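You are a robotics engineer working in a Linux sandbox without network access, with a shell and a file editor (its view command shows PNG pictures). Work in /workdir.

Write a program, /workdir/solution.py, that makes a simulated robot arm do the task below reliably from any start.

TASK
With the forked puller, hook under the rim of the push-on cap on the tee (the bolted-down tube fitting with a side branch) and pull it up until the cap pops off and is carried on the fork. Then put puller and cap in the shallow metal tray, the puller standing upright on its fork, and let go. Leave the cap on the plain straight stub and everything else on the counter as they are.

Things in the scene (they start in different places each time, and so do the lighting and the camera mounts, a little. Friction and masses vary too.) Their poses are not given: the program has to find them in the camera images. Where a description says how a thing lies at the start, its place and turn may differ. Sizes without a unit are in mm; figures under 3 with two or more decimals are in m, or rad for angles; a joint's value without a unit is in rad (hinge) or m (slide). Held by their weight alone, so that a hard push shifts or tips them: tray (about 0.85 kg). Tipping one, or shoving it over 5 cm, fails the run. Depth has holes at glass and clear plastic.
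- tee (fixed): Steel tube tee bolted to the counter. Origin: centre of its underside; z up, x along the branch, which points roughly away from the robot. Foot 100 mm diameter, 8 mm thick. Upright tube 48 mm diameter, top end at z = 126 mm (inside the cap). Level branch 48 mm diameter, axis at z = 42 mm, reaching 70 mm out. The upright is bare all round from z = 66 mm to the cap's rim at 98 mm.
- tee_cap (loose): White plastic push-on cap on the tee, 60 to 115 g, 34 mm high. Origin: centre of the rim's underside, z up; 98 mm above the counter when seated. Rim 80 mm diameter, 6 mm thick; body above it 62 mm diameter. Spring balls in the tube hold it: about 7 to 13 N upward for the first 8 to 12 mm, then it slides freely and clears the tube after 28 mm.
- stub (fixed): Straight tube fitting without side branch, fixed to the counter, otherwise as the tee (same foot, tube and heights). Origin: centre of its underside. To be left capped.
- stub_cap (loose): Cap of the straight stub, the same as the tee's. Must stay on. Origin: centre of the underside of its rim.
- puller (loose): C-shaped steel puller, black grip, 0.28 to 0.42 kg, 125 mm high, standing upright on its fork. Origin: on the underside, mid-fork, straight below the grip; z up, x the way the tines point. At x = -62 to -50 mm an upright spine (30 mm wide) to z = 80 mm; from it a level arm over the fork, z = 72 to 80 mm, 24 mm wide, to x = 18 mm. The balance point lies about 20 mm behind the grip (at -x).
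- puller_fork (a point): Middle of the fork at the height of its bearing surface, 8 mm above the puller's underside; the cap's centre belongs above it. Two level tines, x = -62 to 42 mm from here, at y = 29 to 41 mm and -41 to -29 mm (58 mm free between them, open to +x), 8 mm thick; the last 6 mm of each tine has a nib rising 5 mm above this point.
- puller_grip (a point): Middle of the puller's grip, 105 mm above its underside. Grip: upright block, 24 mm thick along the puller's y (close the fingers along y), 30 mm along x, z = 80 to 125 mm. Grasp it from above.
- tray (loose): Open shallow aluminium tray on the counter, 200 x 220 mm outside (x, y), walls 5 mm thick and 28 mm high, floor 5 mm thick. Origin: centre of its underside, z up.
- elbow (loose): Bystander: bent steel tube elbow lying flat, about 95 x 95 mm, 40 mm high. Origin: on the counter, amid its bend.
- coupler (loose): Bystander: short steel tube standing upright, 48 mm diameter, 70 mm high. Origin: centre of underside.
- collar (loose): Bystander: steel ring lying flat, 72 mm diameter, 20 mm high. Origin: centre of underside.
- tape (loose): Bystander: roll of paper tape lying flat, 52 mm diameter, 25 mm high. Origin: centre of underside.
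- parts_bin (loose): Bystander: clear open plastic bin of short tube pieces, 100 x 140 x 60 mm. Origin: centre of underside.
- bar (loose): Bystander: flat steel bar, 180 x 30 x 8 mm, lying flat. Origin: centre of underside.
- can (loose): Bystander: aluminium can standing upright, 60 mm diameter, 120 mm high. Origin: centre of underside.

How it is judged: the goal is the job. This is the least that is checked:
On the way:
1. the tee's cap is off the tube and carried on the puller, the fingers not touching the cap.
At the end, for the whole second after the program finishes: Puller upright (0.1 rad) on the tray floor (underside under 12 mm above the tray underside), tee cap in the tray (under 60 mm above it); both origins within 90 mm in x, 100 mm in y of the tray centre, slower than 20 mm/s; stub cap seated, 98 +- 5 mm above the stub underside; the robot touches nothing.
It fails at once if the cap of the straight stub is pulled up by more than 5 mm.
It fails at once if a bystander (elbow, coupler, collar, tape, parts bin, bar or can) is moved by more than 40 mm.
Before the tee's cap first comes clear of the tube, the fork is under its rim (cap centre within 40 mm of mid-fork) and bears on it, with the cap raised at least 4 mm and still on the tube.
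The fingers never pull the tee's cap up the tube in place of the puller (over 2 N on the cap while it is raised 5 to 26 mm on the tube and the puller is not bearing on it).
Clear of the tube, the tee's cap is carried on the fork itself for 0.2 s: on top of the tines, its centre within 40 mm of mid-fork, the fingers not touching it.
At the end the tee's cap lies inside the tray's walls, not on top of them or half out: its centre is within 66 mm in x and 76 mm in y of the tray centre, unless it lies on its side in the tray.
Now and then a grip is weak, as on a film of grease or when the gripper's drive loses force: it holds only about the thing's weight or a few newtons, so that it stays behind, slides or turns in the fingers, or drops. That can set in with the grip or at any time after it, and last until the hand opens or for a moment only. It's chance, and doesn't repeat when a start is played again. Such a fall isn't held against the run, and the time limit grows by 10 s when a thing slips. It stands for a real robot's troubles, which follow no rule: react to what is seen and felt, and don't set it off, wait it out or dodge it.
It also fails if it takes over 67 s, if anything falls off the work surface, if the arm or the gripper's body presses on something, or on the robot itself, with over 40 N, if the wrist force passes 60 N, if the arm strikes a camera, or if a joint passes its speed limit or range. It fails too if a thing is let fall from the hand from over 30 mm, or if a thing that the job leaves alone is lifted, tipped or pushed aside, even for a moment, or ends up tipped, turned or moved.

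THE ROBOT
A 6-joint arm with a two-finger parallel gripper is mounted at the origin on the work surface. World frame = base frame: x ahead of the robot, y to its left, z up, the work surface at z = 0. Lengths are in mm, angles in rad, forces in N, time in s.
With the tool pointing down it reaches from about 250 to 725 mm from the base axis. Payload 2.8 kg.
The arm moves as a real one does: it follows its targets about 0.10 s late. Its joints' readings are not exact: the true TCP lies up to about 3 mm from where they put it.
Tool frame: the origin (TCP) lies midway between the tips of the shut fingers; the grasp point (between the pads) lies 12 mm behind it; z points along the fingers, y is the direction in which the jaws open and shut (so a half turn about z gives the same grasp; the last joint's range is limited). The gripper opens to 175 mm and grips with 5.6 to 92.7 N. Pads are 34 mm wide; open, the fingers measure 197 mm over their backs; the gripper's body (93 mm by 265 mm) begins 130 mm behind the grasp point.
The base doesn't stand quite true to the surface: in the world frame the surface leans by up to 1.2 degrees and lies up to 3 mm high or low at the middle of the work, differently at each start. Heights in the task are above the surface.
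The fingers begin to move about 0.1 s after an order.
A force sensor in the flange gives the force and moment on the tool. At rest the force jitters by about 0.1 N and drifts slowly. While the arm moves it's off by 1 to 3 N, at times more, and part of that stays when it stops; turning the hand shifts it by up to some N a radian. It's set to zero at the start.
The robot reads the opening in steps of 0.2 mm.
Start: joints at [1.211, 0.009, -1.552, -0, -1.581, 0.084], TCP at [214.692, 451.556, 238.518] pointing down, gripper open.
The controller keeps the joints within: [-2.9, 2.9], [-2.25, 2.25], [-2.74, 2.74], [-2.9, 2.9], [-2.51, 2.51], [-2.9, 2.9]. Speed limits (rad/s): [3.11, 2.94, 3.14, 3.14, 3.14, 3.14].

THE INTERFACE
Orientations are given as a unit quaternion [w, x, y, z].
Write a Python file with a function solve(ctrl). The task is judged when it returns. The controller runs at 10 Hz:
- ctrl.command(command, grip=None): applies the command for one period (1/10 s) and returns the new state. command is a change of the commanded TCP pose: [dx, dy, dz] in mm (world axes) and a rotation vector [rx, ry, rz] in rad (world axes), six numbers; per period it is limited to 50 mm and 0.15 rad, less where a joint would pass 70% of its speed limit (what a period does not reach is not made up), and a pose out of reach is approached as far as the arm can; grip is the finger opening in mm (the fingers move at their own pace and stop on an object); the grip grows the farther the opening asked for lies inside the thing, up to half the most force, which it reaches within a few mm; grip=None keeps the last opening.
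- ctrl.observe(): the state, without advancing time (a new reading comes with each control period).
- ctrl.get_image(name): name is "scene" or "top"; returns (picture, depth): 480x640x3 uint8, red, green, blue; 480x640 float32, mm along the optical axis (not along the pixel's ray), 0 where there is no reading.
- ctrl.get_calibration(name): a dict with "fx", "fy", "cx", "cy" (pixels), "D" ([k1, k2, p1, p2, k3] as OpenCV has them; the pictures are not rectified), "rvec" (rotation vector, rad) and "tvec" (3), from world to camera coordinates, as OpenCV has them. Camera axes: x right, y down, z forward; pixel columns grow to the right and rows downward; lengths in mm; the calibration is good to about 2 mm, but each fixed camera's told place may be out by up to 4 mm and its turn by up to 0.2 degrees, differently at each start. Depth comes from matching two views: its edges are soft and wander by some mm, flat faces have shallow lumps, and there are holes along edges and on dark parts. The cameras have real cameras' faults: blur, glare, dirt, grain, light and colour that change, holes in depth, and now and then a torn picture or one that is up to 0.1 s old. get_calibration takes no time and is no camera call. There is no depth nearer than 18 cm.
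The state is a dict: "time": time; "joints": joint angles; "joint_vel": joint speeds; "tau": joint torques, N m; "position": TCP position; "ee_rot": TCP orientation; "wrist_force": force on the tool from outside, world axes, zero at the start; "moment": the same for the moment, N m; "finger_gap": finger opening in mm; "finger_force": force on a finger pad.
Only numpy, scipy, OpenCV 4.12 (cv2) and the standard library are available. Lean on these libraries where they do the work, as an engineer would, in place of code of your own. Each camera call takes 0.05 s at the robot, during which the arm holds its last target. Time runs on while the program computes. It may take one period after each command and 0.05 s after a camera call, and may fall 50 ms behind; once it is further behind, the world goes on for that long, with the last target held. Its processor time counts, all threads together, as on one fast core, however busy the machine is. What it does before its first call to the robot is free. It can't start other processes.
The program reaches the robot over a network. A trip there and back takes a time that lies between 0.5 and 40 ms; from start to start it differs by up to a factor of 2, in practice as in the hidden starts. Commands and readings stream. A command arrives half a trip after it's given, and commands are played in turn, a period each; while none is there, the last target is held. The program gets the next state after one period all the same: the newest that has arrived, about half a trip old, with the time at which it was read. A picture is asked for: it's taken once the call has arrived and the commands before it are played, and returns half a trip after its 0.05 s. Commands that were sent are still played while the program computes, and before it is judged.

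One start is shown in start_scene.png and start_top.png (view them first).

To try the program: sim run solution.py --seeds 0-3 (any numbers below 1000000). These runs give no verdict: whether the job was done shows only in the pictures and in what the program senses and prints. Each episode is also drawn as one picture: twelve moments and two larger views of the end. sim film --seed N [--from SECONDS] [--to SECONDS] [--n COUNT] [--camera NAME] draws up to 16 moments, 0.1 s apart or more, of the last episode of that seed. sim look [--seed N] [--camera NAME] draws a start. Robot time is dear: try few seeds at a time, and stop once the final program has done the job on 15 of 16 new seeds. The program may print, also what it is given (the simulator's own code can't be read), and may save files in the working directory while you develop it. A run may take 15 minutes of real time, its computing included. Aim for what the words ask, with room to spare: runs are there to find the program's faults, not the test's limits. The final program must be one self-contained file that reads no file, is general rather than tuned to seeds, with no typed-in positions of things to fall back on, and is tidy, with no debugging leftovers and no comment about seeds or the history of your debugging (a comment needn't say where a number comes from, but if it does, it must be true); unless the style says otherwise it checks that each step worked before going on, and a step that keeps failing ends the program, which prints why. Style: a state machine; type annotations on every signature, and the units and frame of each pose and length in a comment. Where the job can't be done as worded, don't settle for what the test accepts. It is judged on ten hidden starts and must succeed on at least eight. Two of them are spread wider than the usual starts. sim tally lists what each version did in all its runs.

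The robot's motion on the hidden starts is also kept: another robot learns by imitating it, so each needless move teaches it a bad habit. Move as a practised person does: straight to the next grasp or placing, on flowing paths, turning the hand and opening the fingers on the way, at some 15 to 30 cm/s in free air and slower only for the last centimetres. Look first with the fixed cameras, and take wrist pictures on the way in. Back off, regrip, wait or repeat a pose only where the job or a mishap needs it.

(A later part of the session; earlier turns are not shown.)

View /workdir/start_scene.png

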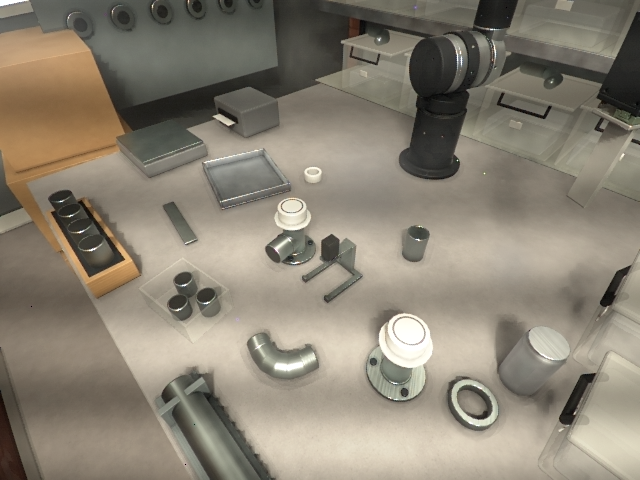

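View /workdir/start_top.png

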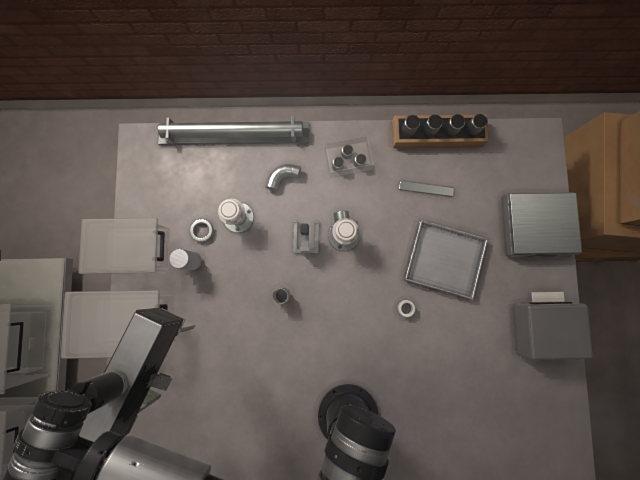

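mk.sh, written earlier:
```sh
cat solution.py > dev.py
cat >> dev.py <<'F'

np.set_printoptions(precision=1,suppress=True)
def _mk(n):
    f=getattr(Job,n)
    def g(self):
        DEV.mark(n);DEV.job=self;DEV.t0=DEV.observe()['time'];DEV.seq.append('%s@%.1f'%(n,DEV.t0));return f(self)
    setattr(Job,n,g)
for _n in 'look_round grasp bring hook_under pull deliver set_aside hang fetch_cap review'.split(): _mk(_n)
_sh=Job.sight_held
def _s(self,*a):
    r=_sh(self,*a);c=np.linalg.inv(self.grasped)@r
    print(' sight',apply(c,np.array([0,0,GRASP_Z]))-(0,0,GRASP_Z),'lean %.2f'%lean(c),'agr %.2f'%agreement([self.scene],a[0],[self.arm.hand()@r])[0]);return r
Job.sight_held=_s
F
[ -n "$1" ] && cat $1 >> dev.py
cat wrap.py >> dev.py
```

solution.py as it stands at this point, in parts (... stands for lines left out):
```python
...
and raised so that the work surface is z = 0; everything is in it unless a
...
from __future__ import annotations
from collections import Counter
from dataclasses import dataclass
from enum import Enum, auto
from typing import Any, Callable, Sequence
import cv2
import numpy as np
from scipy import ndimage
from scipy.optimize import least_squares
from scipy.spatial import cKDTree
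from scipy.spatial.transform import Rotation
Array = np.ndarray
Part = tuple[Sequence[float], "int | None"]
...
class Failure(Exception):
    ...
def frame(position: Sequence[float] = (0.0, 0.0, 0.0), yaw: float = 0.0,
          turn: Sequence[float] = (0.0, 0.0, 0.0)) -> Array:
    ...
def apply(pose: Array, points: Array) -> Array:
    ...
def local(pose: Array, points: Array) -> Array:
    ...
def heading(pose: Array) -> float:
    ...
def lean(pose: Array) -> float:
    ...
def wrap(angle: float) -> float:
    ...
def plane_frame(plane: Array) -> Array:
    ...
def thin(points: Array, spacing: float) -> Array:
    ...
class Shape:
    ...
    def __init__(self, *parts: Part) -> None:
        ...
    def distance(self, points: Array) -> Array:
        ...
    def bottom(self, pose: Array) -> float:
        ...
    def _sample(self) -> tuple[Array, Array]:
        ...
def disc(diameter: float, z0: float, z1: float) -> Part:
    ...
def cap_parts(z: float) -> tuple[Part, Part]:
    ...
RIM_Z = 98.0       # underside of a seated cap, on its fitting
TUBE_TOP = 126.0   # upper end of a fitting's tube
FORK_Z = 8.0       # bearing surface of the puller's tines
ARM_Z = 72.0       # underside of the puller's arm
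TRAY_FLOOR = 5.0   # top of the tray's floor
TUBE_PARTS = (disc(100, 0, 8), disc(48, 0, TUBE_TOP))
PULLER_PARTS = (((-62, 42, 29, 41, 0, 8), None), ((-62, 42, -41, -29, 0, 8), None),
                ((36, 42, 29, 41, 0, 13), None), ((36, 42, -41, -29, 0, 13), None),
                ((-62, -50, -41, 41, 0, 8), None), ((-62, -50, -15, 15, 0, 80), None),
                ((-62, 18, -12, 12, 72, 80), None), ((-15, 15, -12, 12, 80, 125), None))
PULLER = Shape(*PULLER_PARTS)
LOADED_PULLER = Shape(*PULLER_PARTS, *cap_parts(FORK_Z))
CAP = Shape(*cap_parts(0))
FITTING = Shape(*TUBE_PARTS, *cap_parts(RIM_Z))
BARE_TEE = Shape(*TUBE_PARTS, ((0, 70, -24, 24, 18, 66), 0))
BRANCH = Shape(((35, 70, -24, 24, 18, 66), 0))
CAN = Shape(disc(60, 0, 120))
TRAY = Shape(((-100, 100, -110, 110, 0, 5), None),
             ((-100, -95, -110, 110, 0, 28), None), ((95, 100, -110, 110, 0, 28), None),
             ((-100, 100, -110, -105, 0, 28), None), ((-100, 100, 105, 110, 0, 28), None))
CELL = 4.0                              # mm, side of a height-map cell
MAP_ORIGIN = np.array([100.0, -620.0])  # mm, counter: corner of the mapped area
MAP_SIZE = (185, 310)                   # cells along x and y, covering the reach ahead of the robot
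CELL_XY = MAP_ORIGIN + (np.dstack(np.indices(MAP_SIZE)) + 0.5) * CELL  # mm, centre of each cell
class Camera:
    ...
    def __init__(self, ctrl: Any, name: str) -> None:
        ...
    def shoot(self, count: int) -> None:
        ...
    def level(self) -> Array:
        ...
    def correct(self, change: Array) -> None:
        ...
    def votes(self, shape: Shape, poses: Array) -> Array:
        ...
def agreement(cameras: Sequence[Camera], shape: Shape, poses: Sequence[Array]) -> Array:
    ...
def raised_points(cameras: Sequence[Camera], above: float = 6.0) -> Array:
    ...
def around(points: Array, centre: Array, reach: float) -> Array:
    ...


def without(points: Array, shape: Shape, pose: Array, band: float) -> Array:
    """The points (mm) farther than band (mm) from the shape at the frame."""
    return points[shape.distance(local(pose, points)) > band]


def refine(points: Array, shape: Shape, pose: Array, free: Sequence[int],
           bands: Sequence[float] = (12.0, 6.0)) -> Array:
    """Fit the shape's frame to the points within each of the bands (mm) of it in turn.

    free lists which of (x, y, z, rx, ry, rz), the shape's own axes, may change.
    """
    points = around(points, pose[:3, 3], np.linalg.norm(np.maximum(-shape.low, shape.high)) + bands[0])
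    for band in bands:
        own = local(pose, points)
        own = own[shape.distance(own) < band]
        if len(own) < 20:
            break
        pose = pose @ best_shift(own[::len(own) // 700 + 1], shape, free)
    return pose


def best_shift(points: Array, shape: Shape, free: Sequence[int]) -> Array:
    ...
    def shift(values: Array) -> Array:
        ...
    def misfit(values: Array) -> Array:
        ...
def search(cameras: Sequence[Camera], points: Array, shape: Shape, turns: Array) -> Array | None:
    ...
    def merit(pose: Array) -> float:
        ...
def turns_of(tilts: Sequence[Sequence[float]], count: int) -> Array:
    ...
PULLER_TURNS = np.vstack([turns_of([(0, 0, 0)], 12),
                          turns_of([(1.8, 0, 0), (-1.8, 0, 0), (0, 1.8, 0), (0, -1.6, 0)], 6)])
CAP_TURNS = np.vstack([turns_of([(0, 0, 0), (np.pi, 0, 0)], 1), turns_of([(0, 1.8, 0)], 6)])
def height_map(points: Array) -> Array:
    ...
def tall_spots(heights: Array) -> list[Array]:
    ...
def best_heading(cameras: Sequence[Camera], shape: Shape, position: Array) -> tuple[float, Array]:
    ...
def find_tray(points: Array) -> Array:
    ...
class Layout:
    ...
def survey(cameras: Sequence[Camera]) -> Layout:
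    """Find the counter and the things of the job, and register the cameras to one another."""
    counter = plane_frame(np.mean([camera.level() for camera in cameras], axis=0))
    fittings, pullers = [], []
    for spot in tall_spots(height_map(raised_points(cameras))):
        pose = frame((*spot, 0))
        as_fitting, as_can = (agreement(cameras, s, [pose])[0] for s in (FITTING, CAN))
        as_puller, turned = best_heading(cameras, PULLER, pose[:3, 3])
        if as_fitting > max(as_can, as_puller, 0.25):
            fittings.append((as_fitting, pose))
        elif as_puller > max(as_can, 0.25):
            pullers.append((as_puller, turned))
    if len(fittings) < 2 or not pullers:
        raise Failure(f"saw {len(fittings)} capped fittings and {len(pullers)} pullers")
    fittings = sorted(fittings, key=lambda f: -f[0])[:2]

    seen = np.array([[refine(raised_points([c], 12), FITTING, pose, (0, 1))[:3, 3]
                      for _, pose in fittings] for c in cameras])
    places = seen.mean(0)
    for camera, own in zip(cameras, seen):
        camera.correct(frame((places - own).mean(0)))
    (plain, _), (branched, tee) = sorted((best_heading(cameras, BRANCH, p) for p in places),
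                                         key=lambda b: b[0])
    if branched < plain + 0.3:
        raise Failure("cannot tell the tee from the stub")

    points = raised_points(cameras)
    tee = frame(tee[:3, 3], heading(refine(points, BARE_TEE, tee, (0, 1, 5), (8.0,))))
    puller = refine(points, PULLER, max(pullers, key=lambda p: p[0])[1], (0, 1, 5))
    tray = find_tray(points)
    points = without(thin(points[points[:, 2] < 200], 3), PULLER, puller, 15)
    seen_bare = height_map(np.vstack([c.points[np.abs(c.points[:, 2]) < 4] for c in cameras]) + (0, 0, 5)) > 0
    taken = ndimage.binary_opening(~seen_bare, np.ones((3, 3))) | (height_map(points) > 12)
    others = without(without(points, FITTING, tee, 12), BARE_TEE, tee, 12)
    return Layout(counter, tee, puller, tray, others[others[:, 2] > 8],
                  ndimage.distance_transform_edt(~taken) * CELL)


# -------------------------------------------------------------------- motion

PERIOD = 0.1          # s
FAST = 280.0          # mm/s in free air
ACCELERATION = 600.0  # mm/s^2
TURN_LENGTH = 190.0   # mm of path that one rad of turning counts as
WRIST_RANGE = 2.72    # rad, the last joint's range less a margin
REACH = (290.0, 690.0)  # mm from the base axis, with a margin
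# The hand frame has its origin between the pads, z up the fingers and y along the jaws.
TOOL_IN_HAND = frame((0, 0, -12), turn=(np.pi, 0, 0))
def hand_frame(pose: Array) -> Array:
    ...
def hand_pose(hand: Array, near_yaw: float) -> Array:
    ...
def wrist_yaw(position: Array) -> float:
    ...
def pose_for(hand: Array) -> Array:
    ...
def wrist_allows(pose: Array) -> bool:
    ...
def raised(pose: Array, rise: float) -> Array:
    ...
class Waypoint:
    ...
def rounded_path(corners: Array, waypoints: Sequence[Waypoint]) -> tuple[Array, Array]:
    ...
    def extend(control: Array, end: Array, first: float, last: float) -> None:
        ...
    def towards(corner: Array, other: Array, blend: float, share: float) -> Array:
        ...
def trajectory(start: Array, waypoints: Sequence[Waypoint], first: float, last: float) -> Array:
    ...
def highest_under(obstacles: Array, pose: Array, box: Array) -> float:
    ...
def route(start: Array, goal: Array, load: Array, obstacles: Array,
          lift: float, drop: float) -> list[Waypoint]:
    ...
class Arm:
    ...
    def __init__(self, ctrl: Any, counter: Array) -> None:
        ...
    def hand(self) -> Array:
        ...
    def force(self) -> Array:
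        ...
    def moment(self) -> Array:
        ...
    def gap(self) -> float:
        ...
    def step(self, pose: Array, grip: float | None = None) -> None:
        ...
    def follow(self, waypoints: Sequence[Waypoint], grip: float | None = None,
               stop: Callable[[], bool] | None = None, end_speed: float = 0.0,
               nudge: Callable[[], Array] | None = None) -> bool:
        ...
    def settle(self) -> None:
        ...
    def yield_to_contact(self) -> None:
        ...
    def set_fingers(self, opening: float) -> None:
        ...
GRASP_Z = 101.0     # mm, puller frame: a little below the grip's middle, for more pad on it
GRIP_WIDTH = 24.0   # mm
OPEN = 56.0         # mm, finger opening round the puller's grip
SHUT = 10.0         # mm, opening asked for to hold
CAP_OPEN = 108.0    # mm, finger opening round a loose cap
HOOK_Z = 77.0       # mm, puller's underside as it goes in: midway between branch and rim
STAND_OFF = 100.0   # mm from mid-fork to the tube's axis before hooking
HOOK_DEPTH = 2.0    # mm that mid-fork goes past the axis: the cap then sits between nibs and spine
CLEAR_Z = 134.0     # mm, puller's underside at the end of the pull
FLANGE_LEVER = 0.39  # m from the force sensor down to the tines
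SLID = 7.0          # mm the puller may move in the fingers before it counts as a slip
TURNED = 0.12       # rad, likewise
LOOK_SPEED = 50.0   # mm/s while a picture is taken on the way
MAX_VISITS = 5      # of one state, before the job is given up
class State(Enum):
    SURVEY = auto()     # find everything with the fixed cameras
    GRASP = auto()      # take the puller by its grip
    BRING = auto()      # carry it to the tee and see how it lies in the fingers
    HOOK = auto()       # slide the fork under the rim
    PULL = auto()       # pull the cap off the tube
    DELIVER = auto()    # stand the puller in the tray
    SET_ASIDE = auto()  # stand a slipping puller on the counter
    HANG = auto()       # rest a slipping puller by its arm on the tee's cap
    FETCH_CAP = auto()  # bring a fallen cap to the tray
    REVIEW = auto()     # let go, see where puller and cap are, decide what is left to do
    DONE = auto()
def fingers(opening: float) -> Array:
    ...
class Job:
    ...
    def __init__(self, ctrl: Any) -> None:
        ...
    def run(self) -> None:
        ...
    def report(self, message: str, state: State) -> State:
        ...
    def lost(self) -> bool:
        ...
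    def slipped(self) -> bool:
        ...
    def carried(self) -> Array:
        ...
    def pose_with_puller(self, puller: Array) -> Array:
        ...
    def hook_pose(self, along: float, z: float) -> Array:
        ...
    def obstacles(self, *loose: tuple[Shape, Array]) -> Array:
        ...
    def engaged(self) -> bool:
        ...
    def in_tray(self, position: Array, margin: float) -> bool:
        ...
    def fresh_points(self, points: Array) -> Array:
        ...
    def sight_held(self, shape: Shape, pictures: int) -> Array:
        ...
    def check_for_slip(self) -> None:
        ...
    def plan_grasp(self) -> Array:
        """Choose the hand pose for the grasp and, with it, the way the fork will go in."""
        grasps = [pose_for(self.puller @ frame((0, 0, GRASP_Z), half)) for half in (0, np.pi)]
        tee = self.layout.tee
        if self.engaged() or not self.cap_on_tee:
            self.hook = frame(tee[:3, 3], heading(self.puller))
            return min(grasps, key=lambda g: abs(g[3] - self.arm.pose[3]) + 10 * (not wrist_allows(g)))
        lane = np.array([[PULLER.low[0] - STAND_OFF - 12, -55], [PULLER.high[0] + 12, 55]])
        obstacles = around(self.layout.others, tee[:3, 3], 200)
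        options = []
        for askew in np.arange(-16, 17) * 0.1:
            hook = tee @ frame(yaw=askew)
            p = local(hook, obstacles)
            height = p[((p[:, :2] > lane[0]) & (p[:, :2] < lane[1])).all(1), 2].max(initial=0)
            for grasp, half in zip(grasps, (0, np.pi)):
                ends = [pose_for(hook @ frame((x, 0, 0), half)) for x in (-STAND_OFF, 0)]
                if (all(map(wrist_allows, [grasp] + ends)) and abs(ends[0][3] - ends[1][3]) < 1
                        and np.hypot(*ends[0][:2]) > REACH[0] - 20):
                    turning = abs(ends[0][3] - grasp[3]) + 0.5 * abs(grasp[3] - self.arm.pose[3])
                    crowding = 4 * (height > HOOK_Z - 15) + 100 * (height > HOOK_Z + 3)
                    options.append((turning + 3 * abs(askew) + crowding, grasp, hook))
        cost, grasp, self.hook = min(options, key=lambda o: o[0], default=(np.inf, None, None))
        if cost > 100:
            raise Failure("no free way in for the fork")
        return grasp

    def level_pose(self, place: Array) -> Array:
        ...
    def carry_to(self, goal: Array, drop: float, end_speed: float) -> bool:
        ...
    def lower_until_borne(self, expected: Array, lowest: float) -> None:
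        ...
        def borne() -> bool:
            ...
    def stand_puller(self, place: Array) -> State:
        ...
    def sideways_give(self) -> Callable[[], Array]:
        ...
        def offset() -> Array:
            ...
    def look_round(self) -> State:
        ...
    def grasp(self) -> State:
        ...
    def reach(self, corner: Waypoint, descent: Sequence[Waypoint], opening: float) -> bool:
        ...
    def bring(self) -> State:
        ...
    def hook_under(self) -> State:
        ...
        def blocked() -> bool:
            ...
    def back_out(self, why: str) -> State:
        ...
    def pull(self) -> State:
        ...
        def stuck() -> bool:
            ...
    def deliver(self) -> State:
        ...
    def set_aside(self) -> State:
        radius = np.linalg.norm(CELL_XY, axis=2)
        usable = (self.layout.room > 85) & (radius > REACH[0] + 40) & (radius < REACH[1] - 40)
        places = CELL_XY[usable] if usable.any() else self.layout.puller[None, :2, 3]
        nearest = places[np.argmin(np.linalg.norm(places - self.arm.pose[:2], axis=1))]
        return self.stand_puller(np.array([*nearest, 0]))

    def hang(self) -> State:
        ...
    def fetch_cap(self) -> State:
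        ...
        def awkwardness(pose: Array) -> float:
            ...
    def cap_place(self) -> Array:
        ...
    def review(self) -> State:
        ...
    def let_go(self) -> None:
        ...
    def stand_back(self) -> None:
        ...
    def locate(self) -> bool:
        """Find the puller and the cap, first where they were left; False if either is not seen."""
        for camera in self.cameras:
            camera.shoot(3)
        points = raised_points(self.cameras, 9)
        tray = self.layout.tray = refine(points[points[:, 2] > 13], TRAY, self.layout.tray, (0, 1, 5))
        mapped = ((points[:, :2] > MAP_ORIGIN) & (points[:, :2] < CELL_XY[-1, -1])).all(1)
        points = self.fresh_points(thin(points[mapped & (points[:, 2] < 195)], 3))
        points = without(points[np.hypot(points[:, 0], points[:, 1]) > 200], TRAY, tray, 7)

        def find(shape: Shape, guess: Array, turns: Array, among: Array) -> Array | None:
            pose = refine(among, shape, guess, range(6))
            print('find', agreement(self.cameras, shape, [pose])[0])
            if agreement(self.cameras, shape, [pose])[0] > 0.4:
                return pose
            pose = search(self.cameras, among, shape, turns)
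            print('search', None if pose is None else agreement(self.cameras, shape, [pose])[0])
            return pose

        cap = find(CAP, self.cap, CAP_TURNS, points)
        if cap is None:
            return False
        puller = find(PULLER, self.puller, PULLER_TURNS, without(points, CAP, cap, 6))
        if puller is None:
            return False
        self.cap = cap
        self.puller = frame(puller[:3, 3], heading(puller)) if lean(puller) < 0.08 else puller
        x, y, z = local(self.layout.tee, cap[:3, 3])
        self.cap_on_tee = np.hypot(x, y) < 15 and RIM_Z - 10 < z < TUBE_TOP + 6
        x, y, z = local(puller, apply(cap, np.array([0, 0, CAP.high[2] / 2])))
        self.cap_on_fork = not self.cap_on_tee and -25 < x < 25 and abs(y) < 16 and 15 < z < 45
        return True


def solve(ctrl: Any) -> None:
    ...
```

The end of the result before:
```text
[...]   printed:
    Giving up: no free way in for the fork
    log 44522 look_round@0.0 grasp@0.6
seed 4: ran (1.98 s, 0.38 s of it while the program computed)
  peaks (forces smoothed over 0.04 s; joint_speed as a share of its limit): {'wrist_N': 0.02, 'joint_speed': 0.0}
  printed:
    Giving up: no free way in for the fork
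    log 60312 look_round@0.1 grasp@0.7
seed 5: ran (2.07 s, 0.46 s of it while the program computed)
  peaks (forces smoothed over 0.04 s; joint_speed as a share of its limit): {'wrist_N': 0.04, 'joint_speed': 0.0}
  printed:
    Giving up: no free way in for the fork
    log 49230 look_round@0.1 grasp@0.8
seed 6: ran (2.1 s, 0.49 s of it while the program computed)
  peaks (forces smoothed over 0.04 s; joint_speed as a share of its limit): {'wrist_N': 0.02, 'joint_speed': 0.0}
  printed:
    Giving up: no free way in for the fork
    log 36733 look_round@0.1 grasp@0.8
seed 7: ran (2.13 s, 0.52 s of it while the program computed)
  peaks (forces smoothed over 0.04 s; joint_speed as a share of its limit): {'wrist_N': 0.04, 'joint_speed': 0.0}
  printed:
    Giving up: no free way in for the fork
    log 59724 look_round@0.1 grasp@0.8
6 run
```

```bash
cd /workdir; cat > t3.py <<'E'
from solution import *
import pickle,glob
np.set_printoptions(precision=1,suppress=True)
class C:
    def __init__(s,d): s.d=d;s.i=0
    def get_calibration(s,n): return s.d[n+'_cal']
    def get_image(s,n): s.i+=1;return s.d[n][s.i%3]
    def observe(s): return s.d['state']
ims=[]
for k in range(8):
    c=C(pickle.load(open(f'data/c{k}.pkl','rb')));j=Job(c);j.look_round();L=j.layout
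    p=local(L.tee,L.others);p=p[(np.hypot(p[:,0],p[:,1])<100)&(p[:,2]>60)]
    print(k,len(L.others),len(p),heading(L.tee),p[:6].tolist() and p[::max(1,len(p)//4)].ravel())
    try: g=j.plan_grasp();print('   ',g,wrap(heading(j.hook)-heading(L.tee)))
    except Failure as e: print(e)
    h=cv2.applyColorMap(np.clip(height_map(L.others)*1.8,0,255).astype('u1'),cv2.COLORMAP_TURBO);h[L.room>85]=255
    ims.append(cv2.resize(h[::-1,::-1],None,fx=2,fy=2,interpolation=0))
cv2.imwrite('d.png',np.vstack([np.hstack(ims[i:i+2]) for i in(0,2,4,6)]))
E
python3 t3.py
```

View /workdir/d.png

```text
0 50449 8 -0.4267020037059463 [ 45.9   5.6  77.8   9.1 -39.   81.1  43.3   8.5  84.    8.3  35.2  82.6]
no free way in for the fork
1 47511 7 0.06149823857094423 [ 44.9 -12.7  77.6 -29.4  32.8  75.8  44.6 -10.1  79.9  48.1  -3.8  79.3
  48.3  -0.8  79.3  37.2 -19.9  83.3  40.  -17.5  85.7]
no free way in for the fork
2 49655 1 -0.5105178557210917 [ -4.2 -37.8  79.2]
    [454.1  52.9 101.    0.7   0.    0. ] 0.0
3 50489 65 0.4128324240945418 [-82.5  49.4  62.9 -56.3  78.8  60.5 -57.5  57.   65.  -58.5  54.5  66.
  40.9  -6.3  84.8]
no free way in for the fork
4 74139 7 -0.14469466743689863 [ 48.2  -1.1  80.   46.7   1.7  83.7   2.1 -36.5  85.6  45.7   4.5  85.4
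  45.2   7.5  85.7  44.5  10.5  86.4 -36.  -42.7 103.7]
no free way in for the fork
5 48505 8 -0.2093681645026034 [-18.4  40.5  73.1  39.3 -11.2  80.2  43.2  -1.2  82.7 -24.7  33.3  83.7]
no free way in for the fork
6 47019 6 -0.4568554277012386 [-37.2  -5.8  73.   47.5   5.5  79.2 -38.4   0.2  83.9   3.8 -46.2 116.8
 -22.  -38.9 116.3  -8.3 -42.8 119.3]
no free way in for the fork
7 51147 11 -0.2954820308181259 [ 34.9 -19.4  72.9  38.  -12.6  78.7 -15.8  39.2  81.  -49.4  -2.5  83.5
  42.1   1.   84.6 -24.   32.   85.7]
no free way in for the fork
```

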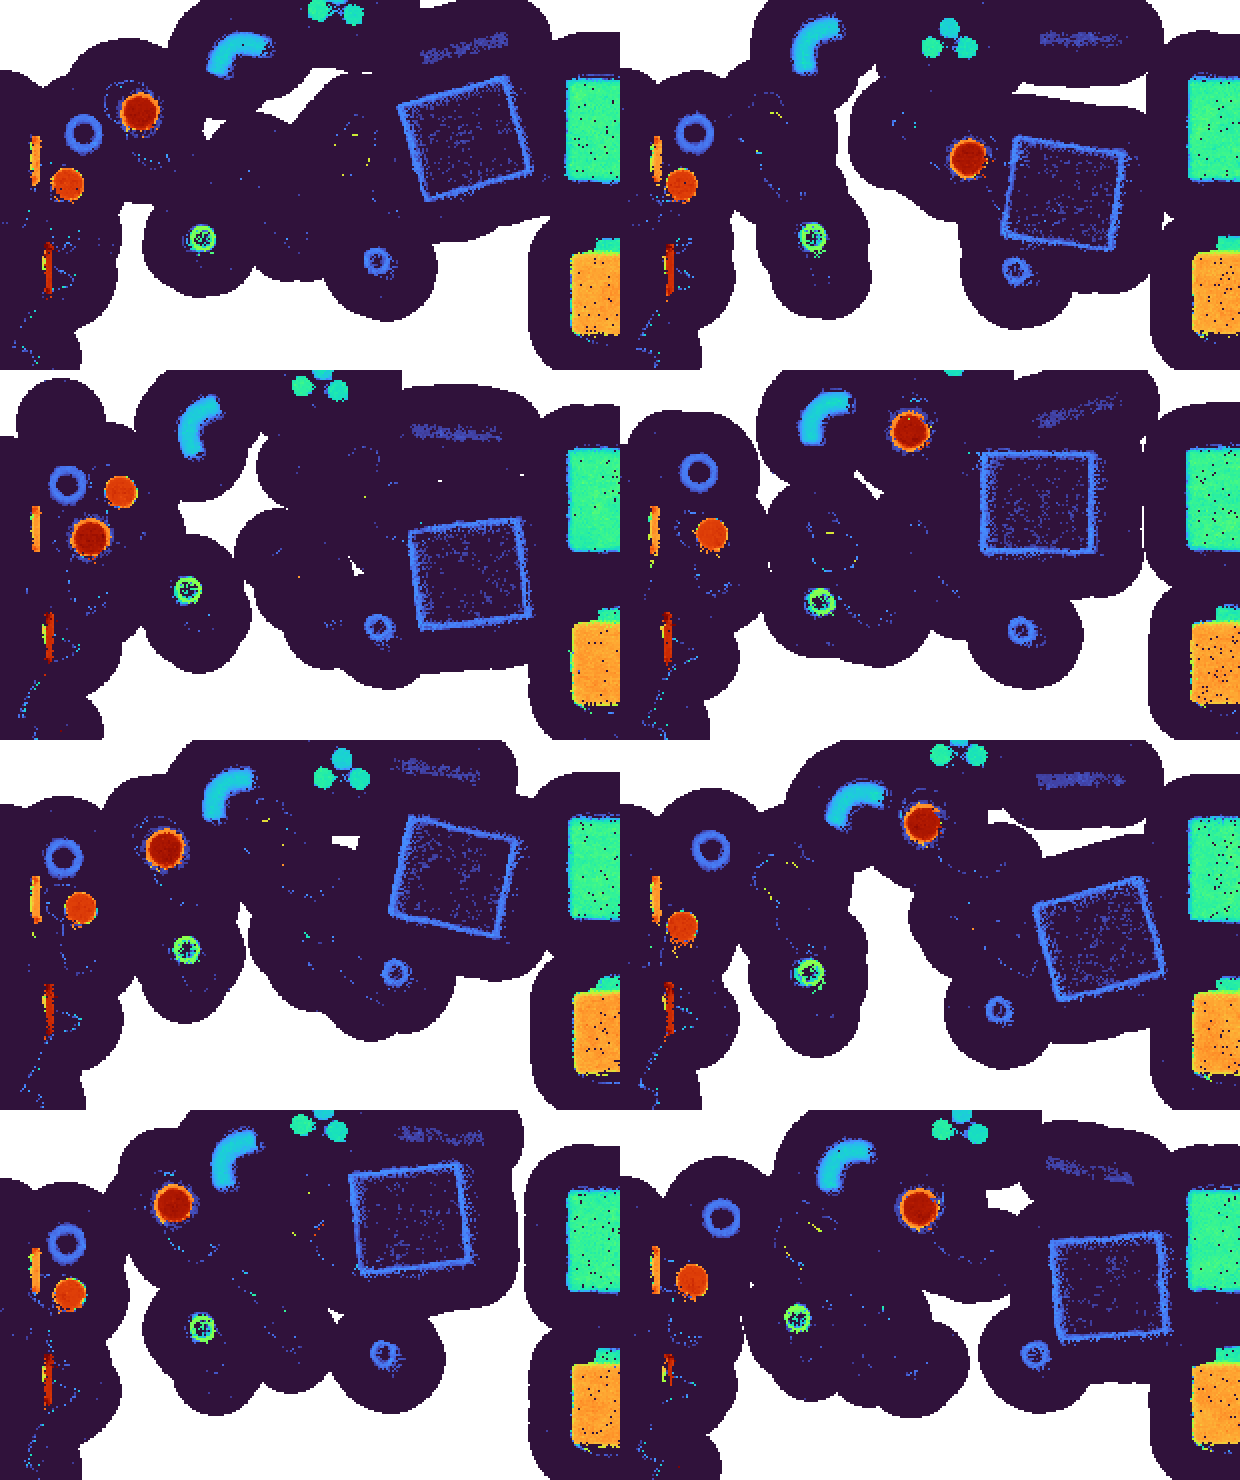

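```bash
cd /workdir; cat > ed.py <<'E'
def sub(*pairs):
    s=open('/workdir/solution.py').read()
    for a,b in zip(pairs[::2],pairs[1::2]):
        assert s.count(a)==1,(s.count(a),a)
        s=s.replace(a,b)
    open('/workdir/solution.py','w').write(s)
E
python3 - <<'E'
from ed import sub
s=open('/workdir/solution.py').read()
a=s.index("    points = without(thin(points[points[:, 2] < 200], 3)");b=s.index("\n\n\n# -------------------------------------------------------------------- motion")
sub(s[a:b],'''    others = without(without(things_in_reach(points), PULLER, puller, 15), BARE_TEE, tee, 12)
    others = without_strays(others[np.linalg.norm(others[:, :2] - tee[:2, 3], axis=1) > 56])
    floor = np.vstack([c.points[np.abs(c.points[:, 2]) < 4] for c in cameras])
    unseen = ndimage.binary_opening(height_map(floor + (0, 0, 5)) == 0, np.ones((3, 3)))
    room = ndimage.distance_transform_edt(~unseen & (height_map(others) == 0)) * CELL
    return Layout(counter, tee, puller, tray, others, room)''',
'''def refine(points''','''def things_in_reach(points: Array) -> Array:
    """The points (mm), thinned out, that are over the mapped area, off the counter and below the arm."""
    mapped = ((points[:, :2] > MAP_ORIGIN) & (points[:, :2] < CELL_XY[-1, -1])).all(1)
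    return thin(points[mapped & (points[:, 2] > 9) & (points[:, 2] < 195)], 3)


def without_strays(points: Array) -> Array:
    """The points (mm) that have company; depth scatters lone ones beside every edge."""
    return points[cKDTree(points).query(points, k=[8], distance_upper_bound=8)[0][:, 0] < 8]


def refine(points''',
'''        mapped = ((points[:, :2] > MAP_ORIGIN) & (points[:, :2] < CELL_XY[-1, -1])).all(1)
        points = self.fresh_points(thin(points[mapped & (points[:, 2] < 195)], 3))
        points = without(points[np.hypot(points[:, 0], points[:, 1]) > 200], TRAY, tray, 7)
''','''        points = without_strays(without(self.fresh_points(things_in_reach(points)), TRAY, tray, 7))
''',
'''        places = CELL_XY[usable] if usable.any() else self.layout.puller[None, :2, 3]
''','''        places = np.vstack([CELL_XY[usable], apply(self.layout.puller, np.array([-10, 0, 0]))[:2]])
''')
E
python3 t3.py
```

```text
0 17552 0 -0.4267020037059463 []
    [464.7 114.1 101.    2.6   0.    0. ] 0.0
1 16580 0 0.06149823857094423 []
    [576.8  49.3 101.    0.9   0.    0. ] 0.0
2 17290 0 -0.5105178557210917 []
    [454.1  52.9 101.    0.7   0.    0. ] 0.0
3 16484 59 0.4128324240945418 [-82.5  49.4  62.9 -53.3  75.1  61.8 -63.9  53.7  63.6 -54.4  72.   65.5
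 -53.8  73.9  66.9]
    [500.9  33.5 101.   -0.7   0.    0. ] 0.20000000000000018
4 17109 0 -0.14469466743689863 []
    [446.4 -21.1 101.    1.4   0.    0. ] -0.10000000000000009
5 16524 0 -0.2093681645026034 []
    [492.1 -57.8 101.    1.2   0.    0. ] 0.0
6 17273 0 -0.4568554277012386 []
    [486.9 124.3 101.    0.9   0.    0. ] 0.0
7 17416 0 -0.2954820308181259 []
    [438.4 110.7 101.    2.2   0.    0. ] -0.5
```

```bash
cd /workdir; python3 - <<'E'
from ed import sub
sub("0.5 * abs(grasp[3] - self.arm.pose[3])","0.3 * abs(grasp[3] - self.arm.pose[3])","turning + 3 * abs(askew)","turning + 4 * abs(askew)")
E
sh mk.sh; sim run dev.py --seeds 2-7
```

```text
seed 2: ran (16.07 s, 0.92 s of it while the program computed)
  peaks (forces smoothed over 0.04 s; joint_speed as a share of its limit): {'wrist_N': 12.51, 'joint_speed': 0.43}
  printed:
     sight [ 2.7  0.3 -0.1] lean 0.00 agr 0.40
     sight [ 2.2  0.6 -6.1] lean 0.00 agr 0.55
    pull 7.104006436059743 0.3755868544600939 -0.03747072599531616
     sight [-0.4 -0.6  4.8] lean 0.00 agr 0.37
    find 0.6625983078719804
    find 0.4506375119685506
    review [ 574.6 -315.2    4.6] -0.3992824866220805 0.0 [ 570.7 -313.9   13.4] 0.021634405066643558 False True
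    log 82492 look_round@0.1 grasp@0.9 bring@4.1 hook_under@7.8 pull@9.2 deliver@10.4 review@13.2
seed 3: ran (16.33 s, 0.9 s of it while the program computed)
  peaks (forces smoothed over 0.04 s; joint_speed as a share of its limit): {'wrist_N': 10.33, 'joint_speed': 0.36}
  printed:
     sight [ 3.4 -2.1 -0.3] lean 0.00 agr 0.39
     sight [ 1.7 -3.2 -5.7] lean 0.00 agr 0.45
    pull 6.092438271299965 0.6763285024154589 -0.09336609336609338
     sight [ 3.1 -4.5  6.9] lean 0.00 agr 0.42
    find 0.5970978781837409
    find 0.39862179997696334
    search 0.3973040558347504
    review [ 465.6 -266.6    4.9] 0.1027802720527722 0.0 [ 464.1 -270.4   12.6] 0.03434253854107656 False True
    log 44522 look_round@0.1 grasp@0.9 bring@4.2 hook_under@6.9 pull@8.2 deliver@9.4 review@13.4
seed 4: ran (13.85 s, 0.53 s of it while the program computed)
  peaks (forces smoothed over 0.04 s; joint_speed as a share of its limit): {'wrist_N': 10.41, 'joint_speed': 0.39}
  printed:
     sight [ 0.1 -0.3 -0.4] lean 0.00 agr 0.45
     sight [-0.3 -1.2 -4.9] lean 0.00 agr 0.54
    pull 7.337710993368248 0.6642685851318945 -0.12200956937799043
     sight [-2.4 -1.5  5.7] lean 0.00 agr 0.42
    find 0.8169757682415053
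    find 0.5030413694076679
    review [ 630.  -205.     3.2] -0.4599628284984712 0.0 [ 629.1 -204.    12.2] 0.01207983911728586 False True
    log 60312 look_round@0.0 grasp@0.6 bring@3.5 hook_under@5.7 pull@7.0 deliver@8.2 review@11.0
seed 5: ran (16.77 s, 1.05 s of it while the program computed)
  peaks (forces smoothed over 0.04 s; joint_speed as a share of its limit): {'wrist_N': 10.62, 'joint_speed': 0.42}
  printed:
     sight [15.5 -2.4  0.3] lean 0.00 agr 0.10
     sight [10.9 -1.3 -5.3] lean 0.00 agr 0.49
    pull 7.855898194614953 0.5620253164556962 -0.089058524173028
     sight [ 9.5 -3.3  9.4] lean 0.03 agr 0.25
    find 0.5633638440992936
    find 0.4672654690618762
    review [ 453.9 -345.2    5.3] -0.19502778714465066 0.0 [ 458.8 -346.    12.6] 0.004169085057107087 False True
    log 49230 look_round@0.1 grasp@0.9 bring@4.3 hook_under@7.3 pull@8.6 deliver@9.9 review@13.9
seed 6: ran (14.82 s, 0.68 s of it while the program computed)
  peaks (forces smoothed over 0.04 s; joint_speed as a share of its limit): {'wrist_N': 11.31, 'joint_speed': 0.33}
  printed:
     sight [ 1.7 -2.8 -0.7] lean 0.00 agr 0.54
     sight [ 1.  -2.9 -5.3] lean 0.00 agr 0.59
    pull 7.863682150070833 0.6861313868613139 -0.09135802469135802
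     sight [-0.4 -1.3  5.5] lean 0.06 agr 0.40
    find 0.6275812466380181
    find 0.5558420603195925
    review [ 576.  -298.9    4.1] -0.9231947717956034 0.0 [ 573.1 -297.9   13.1] 0.024666410157887765 False True
    log 36733 look_round@0.1 grasp@0.7 bring@3.9 hook_under@6.3 pull@7.7 deliver@8.9 review@12.0
seed 7: ran (16.39 s, 1.07 s of it while the program computed)
  peaks (forces smoothed over 0.04 s; joint_speed as a share of its limit): {'wrist_N': 9.28, 'joint_speed': 0.39}
  printed:
     sight [ 2.2 -0.5 -2.6] lean 0.00 agr 0.56
     sight [ 1.2 -0.3 -6.5] lean 0.00 agr 0.53
    pull 6.776684742291131 0.6806930693069307 -0.06410256410256411
     sight [-1.3 -3.3  6.1] lean 0.00 agr 0.39
    find 0.608027973974812
    find 0.6133095054090582
    review [ 489.7 -371.7    4.7] -1.0934359294580784 0.0 [ 488.6 -365.7   12.9] 0.03377837774329521 False True
    log 59724 look_round@0.1 grasp@1.1 bring@4.1 hook_under@6.8 pull@8.2 deliver@9.4 review@13.6
seed 2 drawn, picture: /workdir/pics/film_22_2.png
seed 3 drawn, picture: /workdir/pics/film_22_3.png
seed 4 drawn, picture: /workdir/pics/film_22_4.png
seed 5 drawn, picture: /workdir/pics/film_22_5.png
seed 6 drawn, picture: /workdir/pics/film_22_6.png
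seed 7 drawn, picture: /workdir/pics/film_22_7.png
6 run
```

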